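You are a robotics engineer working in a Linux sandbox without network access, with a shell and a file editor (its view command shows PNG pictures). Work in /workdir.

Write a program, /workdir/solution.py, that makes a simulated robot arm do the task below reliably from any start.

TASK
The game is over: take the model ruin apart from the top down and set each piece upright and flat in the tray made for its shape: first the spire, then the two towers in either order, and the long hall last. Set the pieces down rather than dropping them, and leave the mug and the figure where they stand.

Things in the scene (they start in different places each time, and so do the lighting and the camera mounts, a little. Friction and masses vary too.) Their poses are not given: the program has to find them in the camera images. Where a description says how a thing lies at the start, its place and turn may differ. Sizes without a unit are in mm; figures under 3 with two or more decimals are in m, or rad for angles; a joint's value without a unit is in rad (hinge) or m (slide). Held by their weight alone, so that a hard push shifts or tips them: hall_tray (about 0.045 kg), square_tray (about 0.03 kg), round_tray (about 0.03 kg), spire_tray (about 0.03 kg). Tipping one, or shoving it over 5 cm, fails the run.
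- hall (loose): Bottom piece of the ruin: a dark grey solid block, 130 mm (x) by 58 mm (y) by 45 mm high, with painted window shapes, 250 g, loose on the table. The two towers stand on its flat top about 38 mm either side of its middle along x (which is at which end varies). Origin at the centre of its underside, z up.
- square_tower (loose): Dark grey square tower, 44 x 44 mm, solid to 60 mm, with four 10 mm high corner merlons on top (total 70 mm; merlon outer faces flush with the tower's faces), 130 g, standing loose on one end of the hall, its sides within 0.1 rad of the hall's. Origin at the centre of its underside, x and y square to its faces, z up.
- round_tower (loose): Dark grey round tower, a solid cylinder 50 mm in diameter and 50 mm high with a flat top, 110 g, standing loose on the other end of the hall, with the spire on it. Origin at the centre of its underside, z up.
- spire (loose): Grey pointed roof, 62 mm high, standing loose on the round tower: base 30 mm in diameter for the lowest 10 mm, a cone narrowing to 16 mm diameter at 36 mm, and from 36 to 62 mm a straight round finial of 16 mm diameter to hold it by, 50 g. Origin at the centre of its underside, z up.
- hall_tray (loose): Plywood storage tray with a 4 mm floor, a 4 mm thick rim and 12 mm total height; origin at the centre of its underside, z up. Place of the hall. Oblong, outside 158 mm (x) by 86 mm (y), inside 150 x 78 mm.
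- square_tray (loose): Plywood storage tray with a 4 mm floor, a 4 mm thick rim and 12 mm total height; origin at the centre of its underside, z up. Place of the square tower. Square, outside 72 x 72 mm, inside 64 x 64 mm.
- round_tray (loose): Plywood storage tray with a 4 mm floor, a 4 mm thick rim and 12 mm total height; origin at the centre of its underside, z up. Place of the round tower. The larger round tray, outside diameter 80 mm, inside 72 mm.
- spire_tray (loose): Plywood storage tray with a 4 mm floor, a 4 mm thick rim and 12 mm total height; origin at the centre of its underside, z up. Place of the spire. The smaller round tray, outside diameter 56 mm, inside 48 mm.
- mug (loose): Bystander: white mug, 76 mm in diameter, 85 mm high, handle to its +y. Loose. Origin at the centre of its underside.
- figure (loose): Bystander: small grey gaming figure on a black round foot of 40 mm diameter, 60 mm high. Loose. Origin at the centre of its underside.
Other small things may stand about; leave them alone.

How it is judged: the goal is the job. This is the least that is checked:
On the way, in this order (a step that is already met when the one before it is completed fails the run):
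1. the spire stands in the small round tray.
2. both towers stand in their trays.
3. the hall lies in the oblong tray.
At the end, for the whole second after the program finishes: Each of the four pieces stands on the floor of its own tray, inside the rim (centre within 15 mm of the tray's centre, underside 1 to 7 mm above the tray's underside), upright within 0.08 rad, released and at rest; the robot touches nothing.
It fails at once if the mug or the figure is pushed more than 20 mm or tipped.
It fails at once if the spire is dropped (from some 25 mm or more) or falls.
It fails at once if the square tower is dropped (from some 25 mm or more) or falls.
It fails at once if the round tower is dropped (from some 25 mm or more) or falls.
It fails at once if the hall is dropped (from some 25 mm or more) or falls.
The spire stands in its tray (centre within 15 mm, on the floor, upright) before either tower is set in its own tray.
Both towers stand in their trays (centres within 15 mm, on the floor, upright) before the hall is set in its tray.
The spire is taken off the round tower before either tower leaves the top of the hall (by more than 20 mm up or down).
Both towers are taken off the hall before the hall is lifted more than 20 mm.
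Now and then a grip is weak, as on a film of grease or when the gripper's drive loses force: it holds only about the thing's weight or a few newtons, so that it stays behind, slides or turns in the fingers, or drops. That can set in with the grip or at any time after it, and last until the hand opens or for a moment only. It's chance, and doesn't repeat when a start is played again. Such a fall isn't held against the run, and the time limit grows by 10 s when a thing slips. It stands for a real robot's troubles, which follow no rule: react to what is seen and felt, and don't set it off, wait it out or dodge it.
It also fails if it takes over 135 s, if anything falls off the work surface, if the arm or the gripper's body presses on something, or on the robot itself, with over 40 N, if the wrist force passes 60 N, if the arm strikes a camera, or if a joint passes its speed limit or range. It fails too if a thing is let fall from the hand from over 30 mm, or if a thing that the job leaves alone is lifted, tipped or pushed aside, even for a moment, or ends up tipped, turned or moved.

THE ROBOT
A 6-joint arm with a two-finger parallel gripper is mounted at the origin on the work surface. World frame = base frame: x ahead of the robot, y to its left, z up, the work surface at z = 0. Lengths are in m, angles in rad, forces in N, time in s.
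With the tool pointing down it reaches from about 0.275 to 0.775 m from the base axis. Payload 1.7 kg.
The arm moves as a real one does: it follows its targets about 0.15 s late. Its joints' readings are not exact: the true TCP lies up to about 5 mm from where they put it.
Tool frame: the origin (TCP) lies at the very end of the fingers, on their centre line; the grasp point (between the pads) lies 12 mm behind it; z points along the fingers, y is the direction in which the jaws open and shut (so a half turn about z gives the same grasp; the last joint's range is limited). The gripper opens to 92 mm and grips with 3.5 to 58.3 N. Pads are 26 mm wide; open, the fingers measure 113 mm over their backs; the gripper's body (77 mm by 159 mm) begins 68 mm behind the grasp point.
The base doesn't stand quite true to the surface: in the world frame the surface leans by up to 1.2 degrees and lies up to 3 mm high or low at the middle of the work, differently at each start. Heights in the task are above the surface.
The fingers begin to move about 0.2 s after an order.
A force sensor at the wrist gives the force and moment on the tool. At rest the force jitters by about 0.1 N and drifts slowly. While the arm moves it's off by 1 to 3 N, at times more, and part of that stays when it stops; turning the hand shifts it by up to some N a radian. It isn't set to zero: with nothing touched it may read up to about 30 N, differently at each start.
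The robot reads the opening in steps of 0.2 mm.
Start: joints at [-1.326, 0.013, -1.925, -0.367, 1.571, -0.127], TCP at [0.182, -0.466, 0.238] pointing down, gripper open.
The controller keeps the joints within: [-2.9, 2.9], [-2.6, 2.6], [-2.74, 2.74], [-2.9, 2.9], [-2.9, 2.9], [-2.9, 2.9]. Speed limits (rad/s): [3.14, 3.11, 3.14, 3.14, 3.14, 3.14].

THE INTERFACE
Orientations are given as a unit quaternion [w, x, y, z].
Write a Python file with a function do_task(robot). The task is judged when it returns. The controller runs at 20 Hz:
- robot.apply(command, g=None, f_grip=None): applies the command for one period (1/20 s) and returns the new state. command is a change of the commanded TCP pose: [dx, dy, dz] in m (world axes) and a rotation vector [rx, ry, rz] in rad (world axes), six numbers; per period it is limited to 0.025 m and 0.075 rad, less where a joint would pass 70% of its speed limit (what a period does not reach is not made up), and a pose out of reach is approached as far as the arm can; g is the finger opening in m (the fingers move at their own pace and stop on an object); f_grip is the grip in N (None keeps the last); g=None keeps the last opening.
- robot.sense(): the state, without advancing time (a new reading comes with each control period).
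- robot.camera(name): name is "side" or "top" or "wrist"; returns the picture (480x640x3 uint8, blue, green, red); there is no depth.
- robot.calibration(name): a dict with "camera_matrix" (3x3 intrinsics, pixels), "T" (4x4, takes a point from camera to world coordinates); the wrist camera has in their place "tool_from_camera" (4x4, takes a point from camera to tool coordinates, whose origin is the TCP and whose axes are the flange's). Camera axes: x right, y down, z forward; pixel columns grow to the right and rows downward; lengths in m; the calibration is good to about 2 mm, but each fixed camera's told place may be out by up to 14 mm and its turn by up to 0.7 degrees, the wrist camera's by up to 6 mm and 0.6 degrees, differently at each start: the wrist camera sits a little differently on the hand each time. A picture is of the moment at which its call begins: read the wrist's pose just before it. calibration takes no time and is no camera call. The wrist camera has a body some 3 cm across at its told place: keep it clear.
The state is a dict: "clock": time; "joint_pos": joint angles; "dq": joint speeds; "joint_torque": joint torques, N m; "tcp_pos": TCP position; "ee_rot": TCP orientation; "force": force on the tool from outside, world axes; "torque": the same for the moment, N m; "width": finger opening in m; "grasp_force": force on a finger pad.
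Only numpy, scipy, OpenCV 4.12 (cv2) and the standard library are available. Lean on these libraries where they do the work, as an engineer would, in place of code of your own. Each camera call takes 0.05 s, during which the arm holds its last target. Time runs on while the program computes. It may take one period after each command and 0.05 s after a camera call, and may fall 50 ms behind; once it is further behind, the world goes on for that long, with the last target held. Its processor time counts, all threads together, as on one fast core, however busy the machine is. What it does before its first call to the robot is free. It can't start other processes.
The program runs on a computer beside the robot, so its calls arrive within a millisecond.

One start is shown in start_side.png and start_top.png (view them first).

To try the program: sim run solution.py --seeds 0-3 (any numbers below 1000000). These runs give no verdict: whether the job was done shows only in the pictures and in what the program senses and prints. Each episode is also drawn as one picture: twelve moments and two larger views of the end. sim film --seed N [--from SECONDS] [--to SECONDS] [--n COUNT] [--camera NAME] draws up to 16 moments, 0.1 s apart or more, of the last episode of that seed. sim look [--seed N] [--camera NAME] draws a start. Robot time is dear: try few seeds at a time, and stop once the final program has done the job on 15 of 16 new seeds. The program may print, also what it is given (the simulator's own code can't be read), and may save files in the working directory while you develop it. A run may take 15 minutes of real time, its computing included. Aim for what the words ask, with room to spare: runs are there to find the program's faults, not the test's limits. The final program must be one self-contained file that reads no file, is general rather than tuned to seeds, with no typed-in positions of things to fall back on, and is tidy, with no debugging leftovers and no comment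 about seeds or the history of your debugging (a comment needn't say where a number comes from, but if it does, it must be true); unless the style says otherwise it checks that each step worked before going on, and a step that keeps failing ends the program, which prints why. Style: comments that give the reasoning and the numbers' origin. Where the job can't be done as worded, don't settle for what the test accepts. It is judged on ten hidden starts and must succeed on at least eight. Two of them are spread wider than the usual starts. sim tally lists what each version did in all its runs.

View /workdir/start_side.png

View /workdir/start_top.png

```bash
cd /workdir; ls -la; sim --help; nproc; python3 -c "import cv2,scipy,numpy,sys;print(cv2.__version__,scipy.__version__,numpy.__version__,sys.version)"
```

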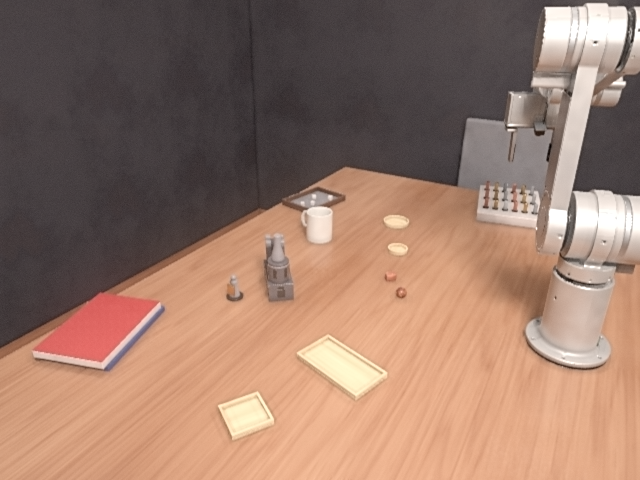

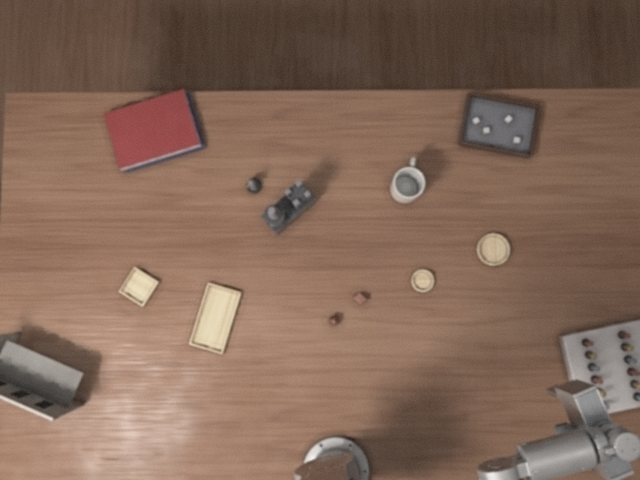

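```text
total 752
drwxr-xr-x  3 agent agent   4096 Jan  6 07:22 .
drwxr-xr-x 23 root  root    4096 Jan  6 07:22 ..
drwxr-xr-x  2 agent agent   4096 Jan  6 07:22 pics
-rw-r--r--  1 agent agent 376064 Jan  1  1970 start_side.png
-rw-r--r--  1 agent agent 380214 Jan  1  1970 start_top.png
usage: sim [-h] {run,look,film,tally} ...

positional arguments:
  {run,look,film,tally}

options:
  -h, --help            show this help message and exit
4
4.12.0 1.16.1 2.3.5 3.13.15 (main, Aug  5 2026, 12:25:43) [GCC 15.3.0]
```

```bash
cd /workdir; for c in run look film tally; do sim $c --help; done; ls pics; for s in 1 2 3 4 5 6; do sim look --seed $s --camera top; done; sim look --seed 1 --camera wrist; ls pics
```

```text
usage: sim run [-h] [--seeds SEEDS] [--film] program

positional arguments:
  program

options:
  -h, --help     show this help message and exit
  --seeds SEEDS
  --film
usage: sim look [-h] [--seed SEED] [--camera CAMERA]

options:
  -h, --help       show this help message and exit
  --seed SEED
  --camera CAMERA
usage: sim film [-h] [--seed SEED] [--from START] [--to STOP] [--n N]
                [--camera CAMERA]

options:
  -h, --help       show this help message and exit
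  --seed SEED
  --from START
  --to STOP
  --n N
  --camera CAMERA
usage: sim tally [-h] [program]

positional arguments:
  program

options:
  -h, --help  show this help message and exit
picture: /workdir/pics/look_1.png
picture: /workdir/pics/look_2.png
picture: /workdir/pics/look_3.png
picture: /workdir/pics/look_4.png
picture: /workdir/pics/look_5.png
picture: /workdir/pics/look_6.png
picture: /workdir/pics/look_7.png
look_1.png
look_2.png
look_3.png
look_4.png
look_5.png
look_6.png
look_7.png
```

```bash
cd /workdir; python3 -c "
import cv2,numpy as np
I=[cv2.imread(f'pics/look_{i}.png') for i in range(1,8)]
print([i.shape for i in I])
cv2.imwrite('m.png',np.vstack([np.hstack(I[0:3]),np.hstack(I[3:6])]))"
```

View /workdir/m.png

View /workdir/pics/look_7.png

```text
[(480, 640, 3), (480, 640, 3), (480, 640, 3), (480, 640, 3), (480, 640, 3), (480, 640, 3), (480, 640, 3)]
```

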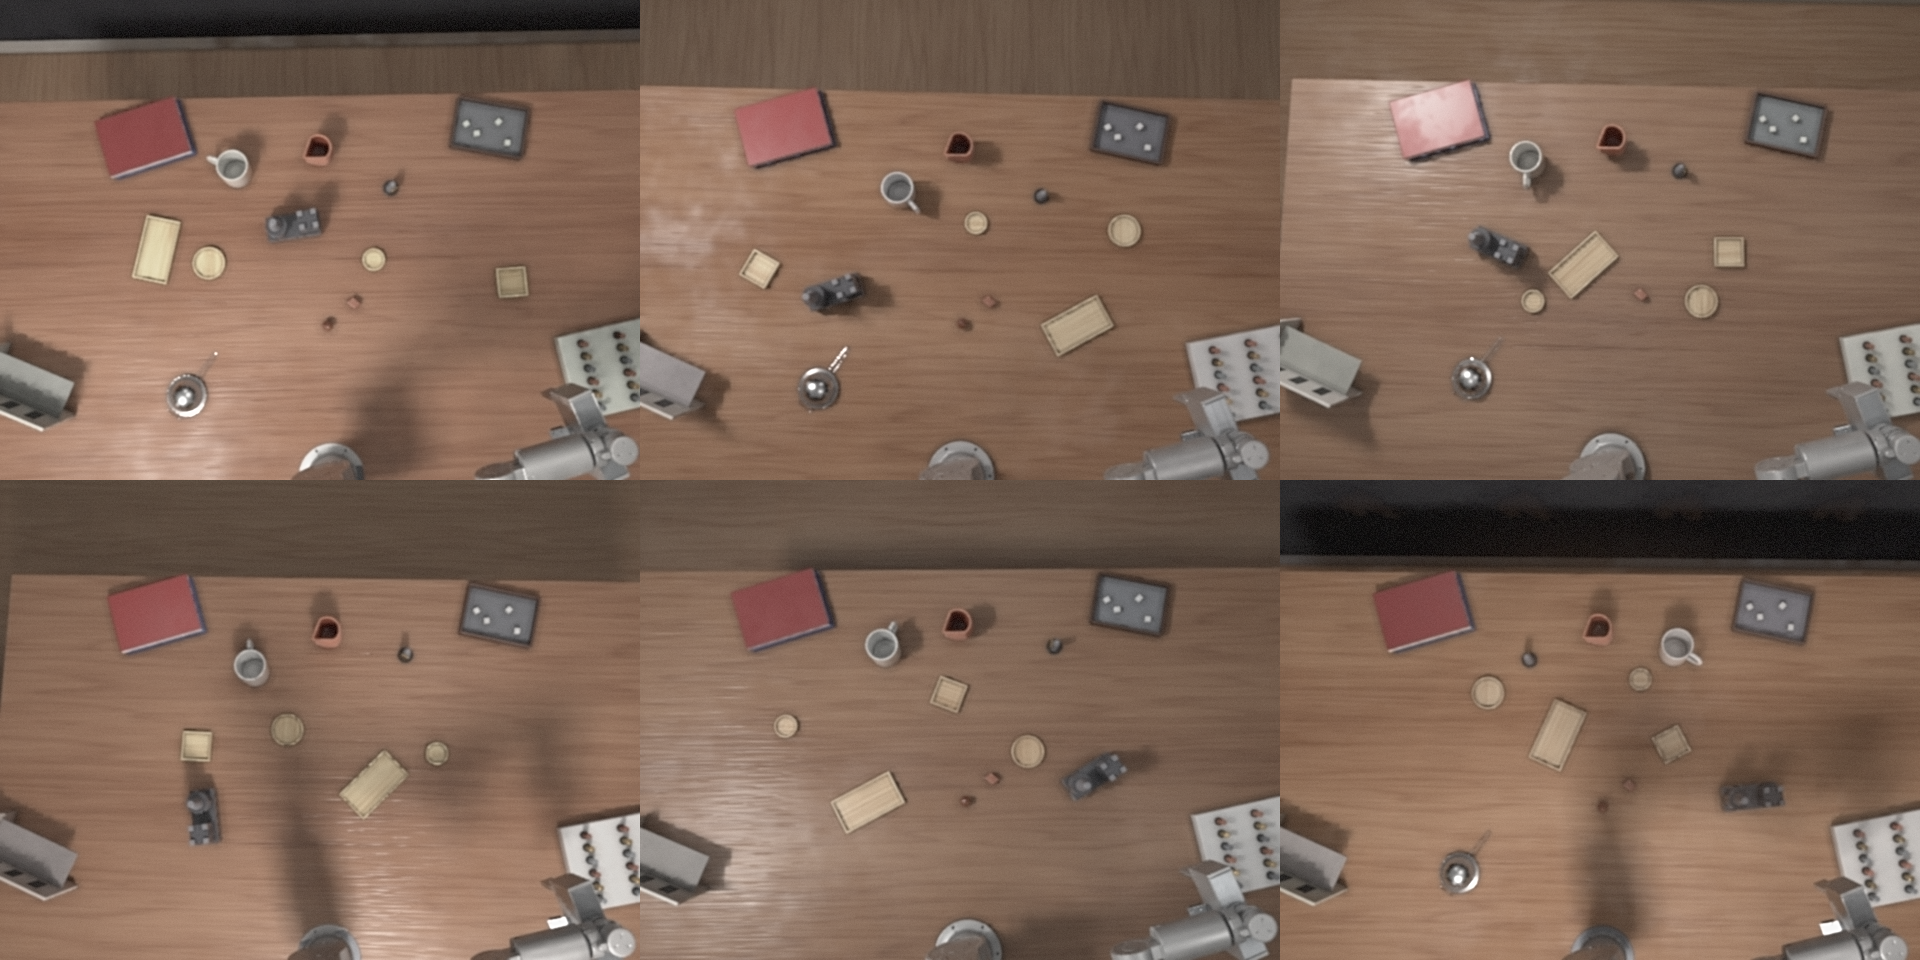

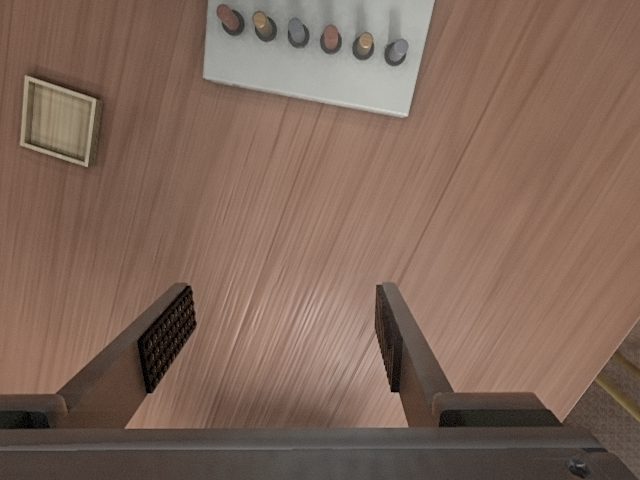

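```bash
cd /workdir; mkdir -p d; cat > probe0.py <<'E'
import numpy as np, pickle, time, os
def do_task(robot):
    np.set_printoptions(precision=4,suppress=True)
    s=robot.sense()
    d={'s':s,'cal':{n:robot.calibration(n) for n in('side','top','wrist')},'img':{n:robot.camera(n) for n in('side','top','wrist')}}
    k=len([f for f in os.listdir('d') if f.startswith('start')])
    pickle.dump(d,open(f'd/start_{time.time_ns()}.pk','wb'))
    if k<2: print(s);print(d['cal'])
E
time sim run probe0.py --seeds 0-1; ls d pics
```

```text
seed 0: ran (1.45 s)
  peaks (forces smoothed over 0.04 s; joint_speed as a share of its limit): {'wrist_N': 0.03, 'joint_speed': 0.0}
  printed:
    {'clock': 0.0, 'joint_pos': array([-1.3258,  0.0133, -1.926 , -0.3672,  1.5708, -0.1268]), 'dq': array([ 0.0014, -0.0007, -0.0026, -0.0014, -0.002 ,  0.0001]), 'joint_torque': array([ -0.0609, -17.0412,  15.5285,  -3.1869,  -0.004 ,   0.0063]), 'tcp_pos': array([ 0.1816, -0.4656,  0.238 ]), 'ee_rot': array([-0.0004,  0.8256, -0.5642, -0.0005]), 'force': array([  7.918 ,  15.5376, -26.0458]), 'torque': array([ 0.4968, -0.0205,  0.1403]), 'grasp_force': 0.0, 'width': 0.091956}
    {'side': {'camera_matrix': array([[488.5728,   0.    , 322.5198],
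           [  0.    , 488.5728, 234.9138],
           [  0.    ,   0.    ,   1.    ]]), 'T': array([[-0.871 , -0.2328,  0.4326,  0.0353],
           [-0.4911,  0.3856, -0.7811,  0.9529],
           [ 0.015 , -0.8928, -0.4502,  0.6278],
           [ 0.    ,  0.    ,  0.    ,  1.    ]])}, 'top': {'camera_matrix': array([[573.5628,   0.    , 330.8975],
           [  0.    , 573.5628, 236.6836],
           [  0.    ,   0.    ,   1.    ]]), 'T': array([[-0.013 , -0.9948,  0.1014,  0.4381],
           [-0.9999,  0.014 ,  0.0089, -0.0288],
           [-0.0102, -0.1013, -0.9948,  1.4154],
           [ 0.    ,  0.    ,  0.    ,  1.    ]])}, 'wrist': {'camera_matrix': array([[346.3351,   0.    , 325.2709],
           [  0.    , 346.3351, 238.038 ],
           [  0.    ,   0.    ,   1.    ]]), 'tool_from_camera': array([[ 0.0004, -0.9571, -0.2897,  0.0806],
           [ 1.    ,  0.0006, -0.0008,  0.0178],
           [ 0.0009, -0.2897,  0.9571, -0.1627],
           [ 0.    ,  0.    ,  0.    ,  1.    ]])}}
seed 1: ran (1.45 s)
  peaks (forces smoothed over 0.04 s; joint_speed as a share of its limit): {'wrist_N': 0.03, 'joint_speed': 0.0}
  printed:
    {'clock': 0.0, 'joint_pos': array([-1.3258,  0.0133, -1.926 , -0.3672,  1.5708, -0.1268]), 'dq': array([-0.0004,  0.0004, -0.0022,  0.0009,  0.0031,  0.0026]), 'joint_torque': array([  0.2272, -13.3052,  15.4917,  -3.1779,   0.0289,   0.0148]), 'tcp_pos': array([ 0.1816, -0.4656,  0.238 ]), 'ee_rot': array([-0.0004,  0.8256, -0.5642, -0.0005]), 'force': array([  2.402 , -14.5849,  -6.7101]), 'torque': array([0.049 , 0.0069, 0.0243]), 'grasp_force': 0.0, 'width': 0.091956}
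    {'side': {'camera_matrix': array([[488.5728,   0.    , 322.5198],
           [  0.    , 488.5728, 234.9138],
           [  0.    ,   0.    ,   1.    ]]), 'T': array([[-0.8831, -0.21  ,  0.4195,  0.0454],
           [-0.4691,  0.3981, -0.7883,  0.974 ],
           [-0.0014, -0.893 , -0.4501,  0.6371],
           [ 0.    ,  0.    ,  0.    ,  1.    ]])}, 'top': {'camera_matrix': array([[573.5628,   0.    , 330.8975],
           [  0.    , 573.5628, 236.6836],
           [  0.    ,   0.    ,   1.    ]]), 'T': array([[-0.0199, -0.9954,  0.0939,  0.4339],
           [-0.9998,  0.0205,  0.0055,  0.0021],
           [-0.0074, -0.0938, -0.9956,  1.4298],
           [ 0.    ,  0.    ,  0.    ,  1.    ]])}, 'wrist': {'camera_matrix': array([[346.3351,   0.    , 325.2709],
           [  0.    , 346.3351, 238.038 ],
           [  0.    ,   0.    ,   1.    ]]), 'tool_from_camera': array([[ 0.0004, -0.9571, -0.2897,  0.0806],
           [ 1.    ,  0.0006, -0.0008,  0.0178],
           [ 0.0009, -0.2897,  0.9571, -0.1627],
           [ 0.    ,  0.    ,  0.    ,  1.    ]])}}
2 run
d:
start_1799220184948309836.pk
start_1799220185976957096.pk

pics:
look_1.png
look_2.png
look_3.png
look_4.png
look_5.png
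look_6.png
look_7.png

real	0m3.762s
user	0m0.036s
sys	0m0.000s
```

```bash
cd /workdir; mkdir -p tops; for s in $(seq 0 59); do p=$(sim look --seed $s --camera top | awk '{print $2}'); mv $p tops/$s.png; done; python3 -c "
import cv2,numpy as np
I=[cv2.resize(cv2.imread(f'tops/{i}.png'),(480,360),interpolation=cv2.INTER_AREA) for i in range(7,27)]
cv2.imwrite('m.png',np.vstack([np.hstack(I[k:k+4]) for k in range(0,20,4)]))"; sim tally
```

View /workdir/m.png

```text
version 1, probe0.py: 2 runs, on seeds 0-1; peak wrist force 0 N, highest fall 0 mm, largest shift of a thing to be left alone 0 mm
The program as it stands hasn't run.
```

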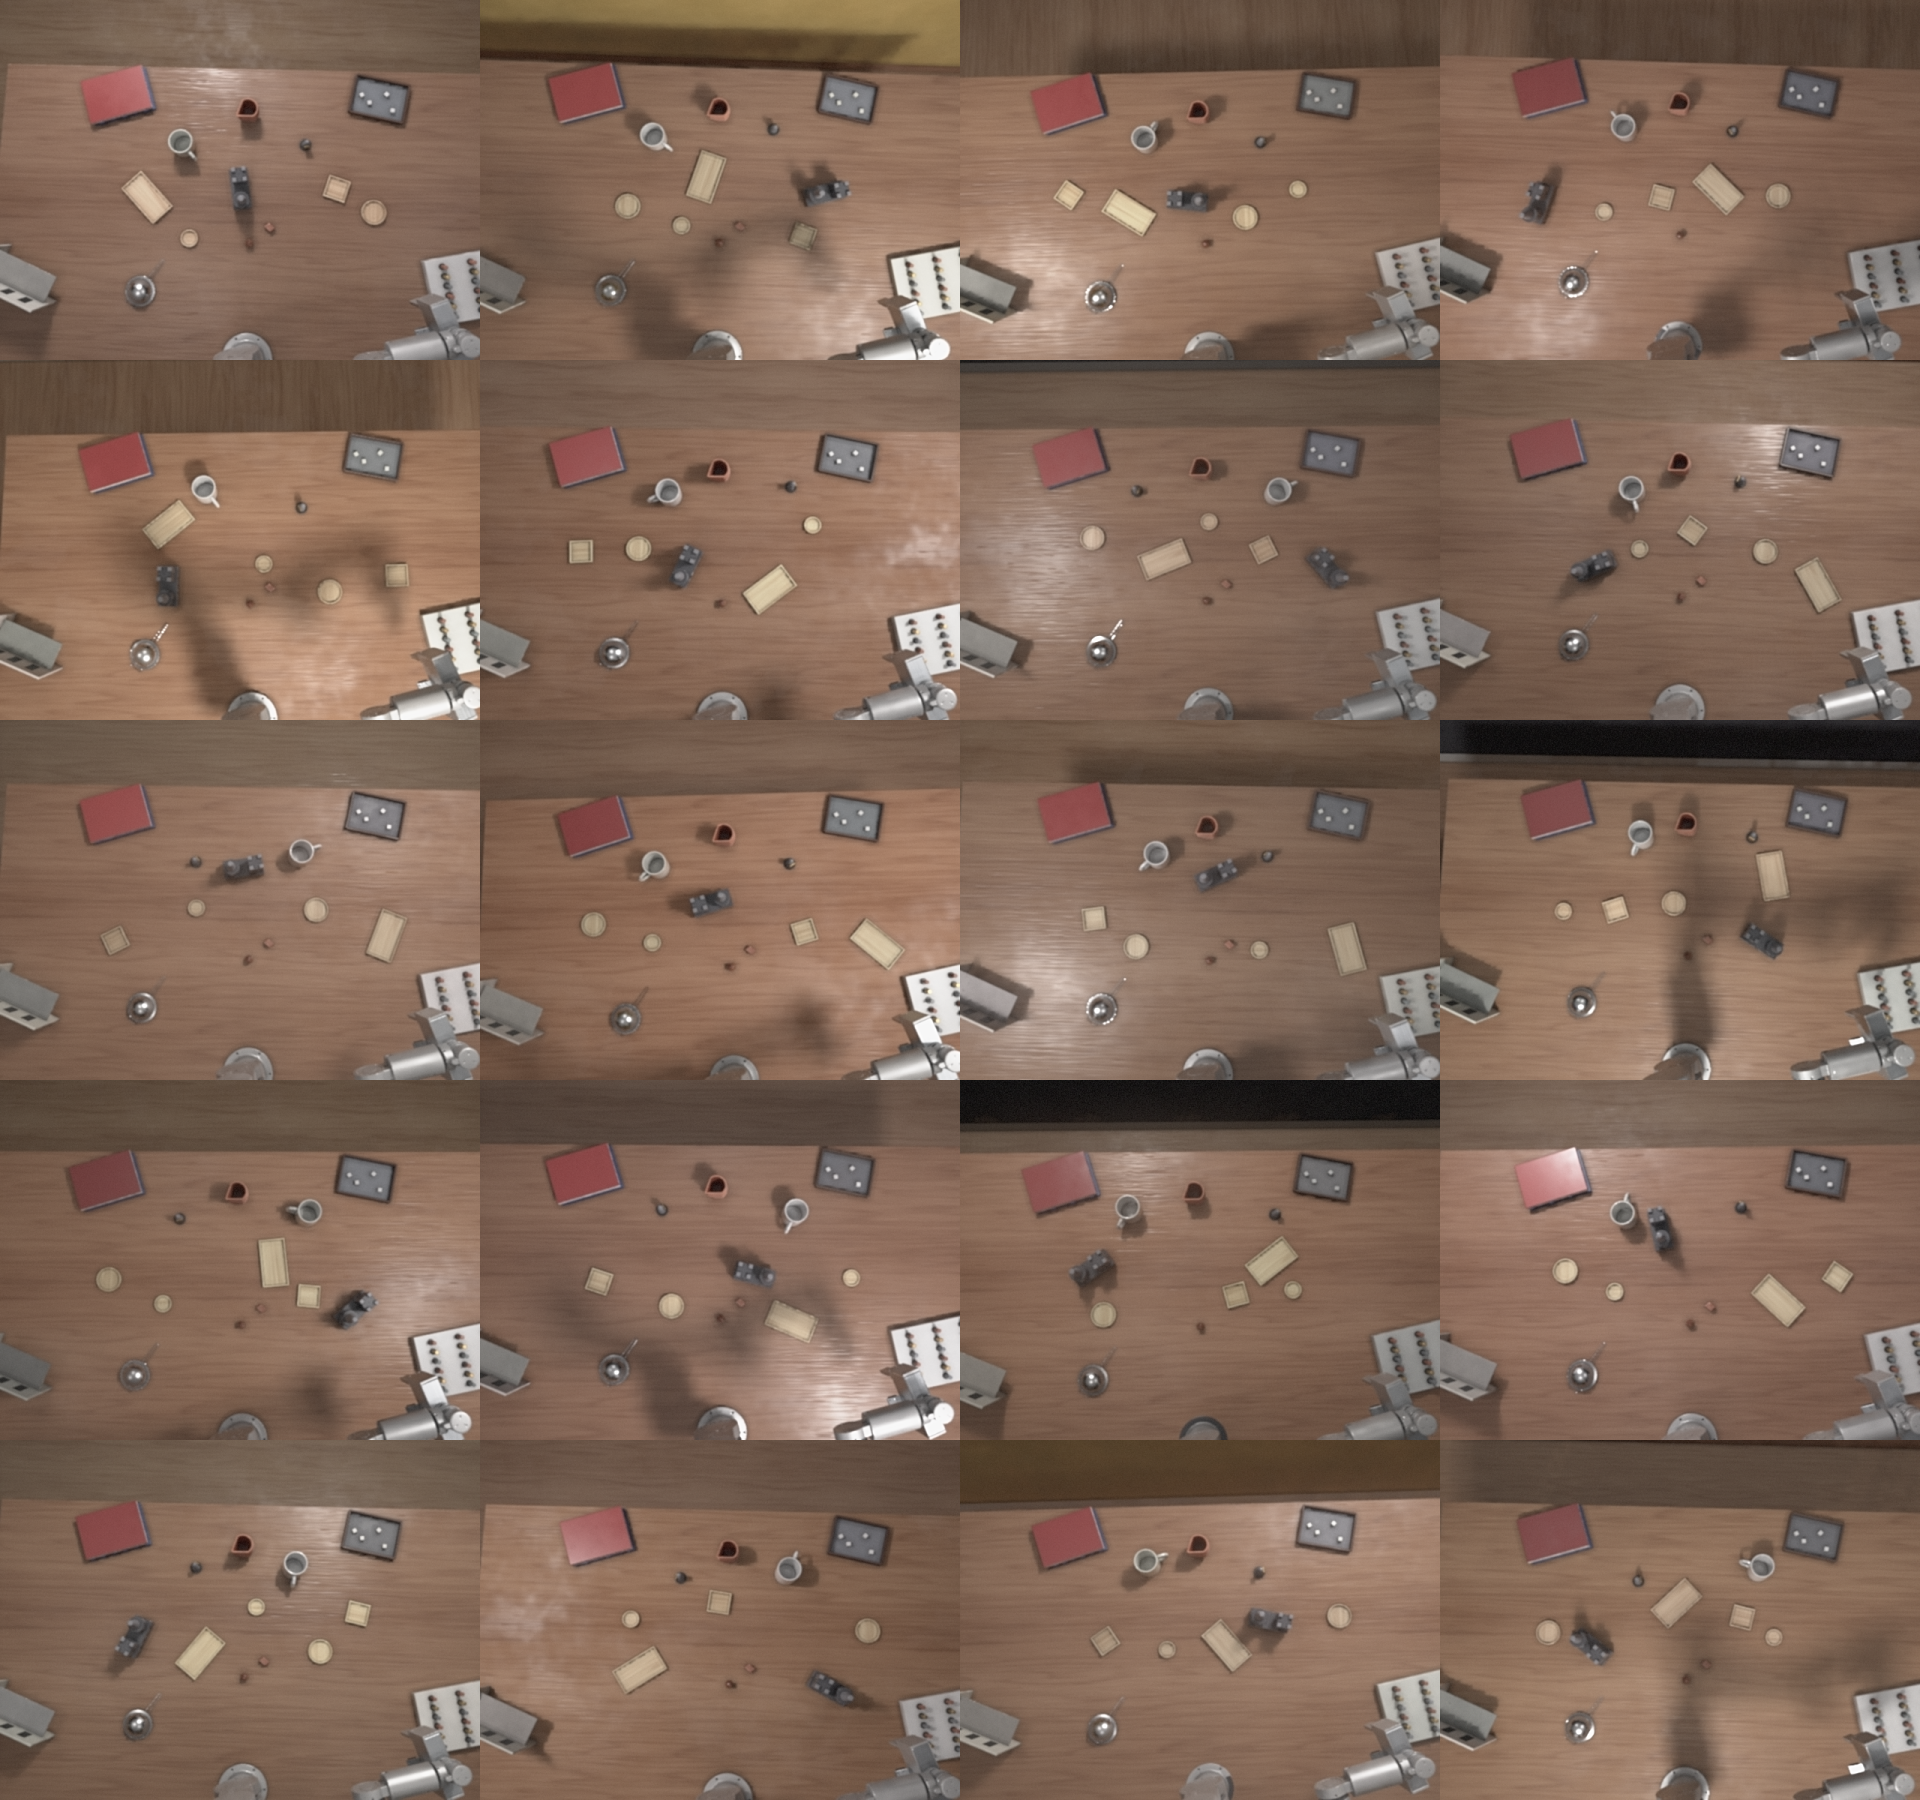

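```bash
cd /workdir; python3 -c "
import cv2,numpy as np
rows=[]
for i in (7,13,15,21,8,11):
    im=cv2.imread(f'tops/{i}.png')[80:400]
    f=cv2.GaussianBlur(im.astype(np.float32),(0,0),1)+4
    L=np.log(f); b,g,r=cv2.split(L)
    y=(g-b)-0.7*(r-g); y-=np.median(y)
    s=r-b; s/=np.median(s)
    v=lambda a:cv2.cvtColor(np.clip(a,0,255).astype(np.uint8),8)
    rows.append(np.hstack([im,v(100+y*800),v(s*180)]))
cv2.imwrite('m.png',np.vstack(rows))"
```

View /workdir/m.png

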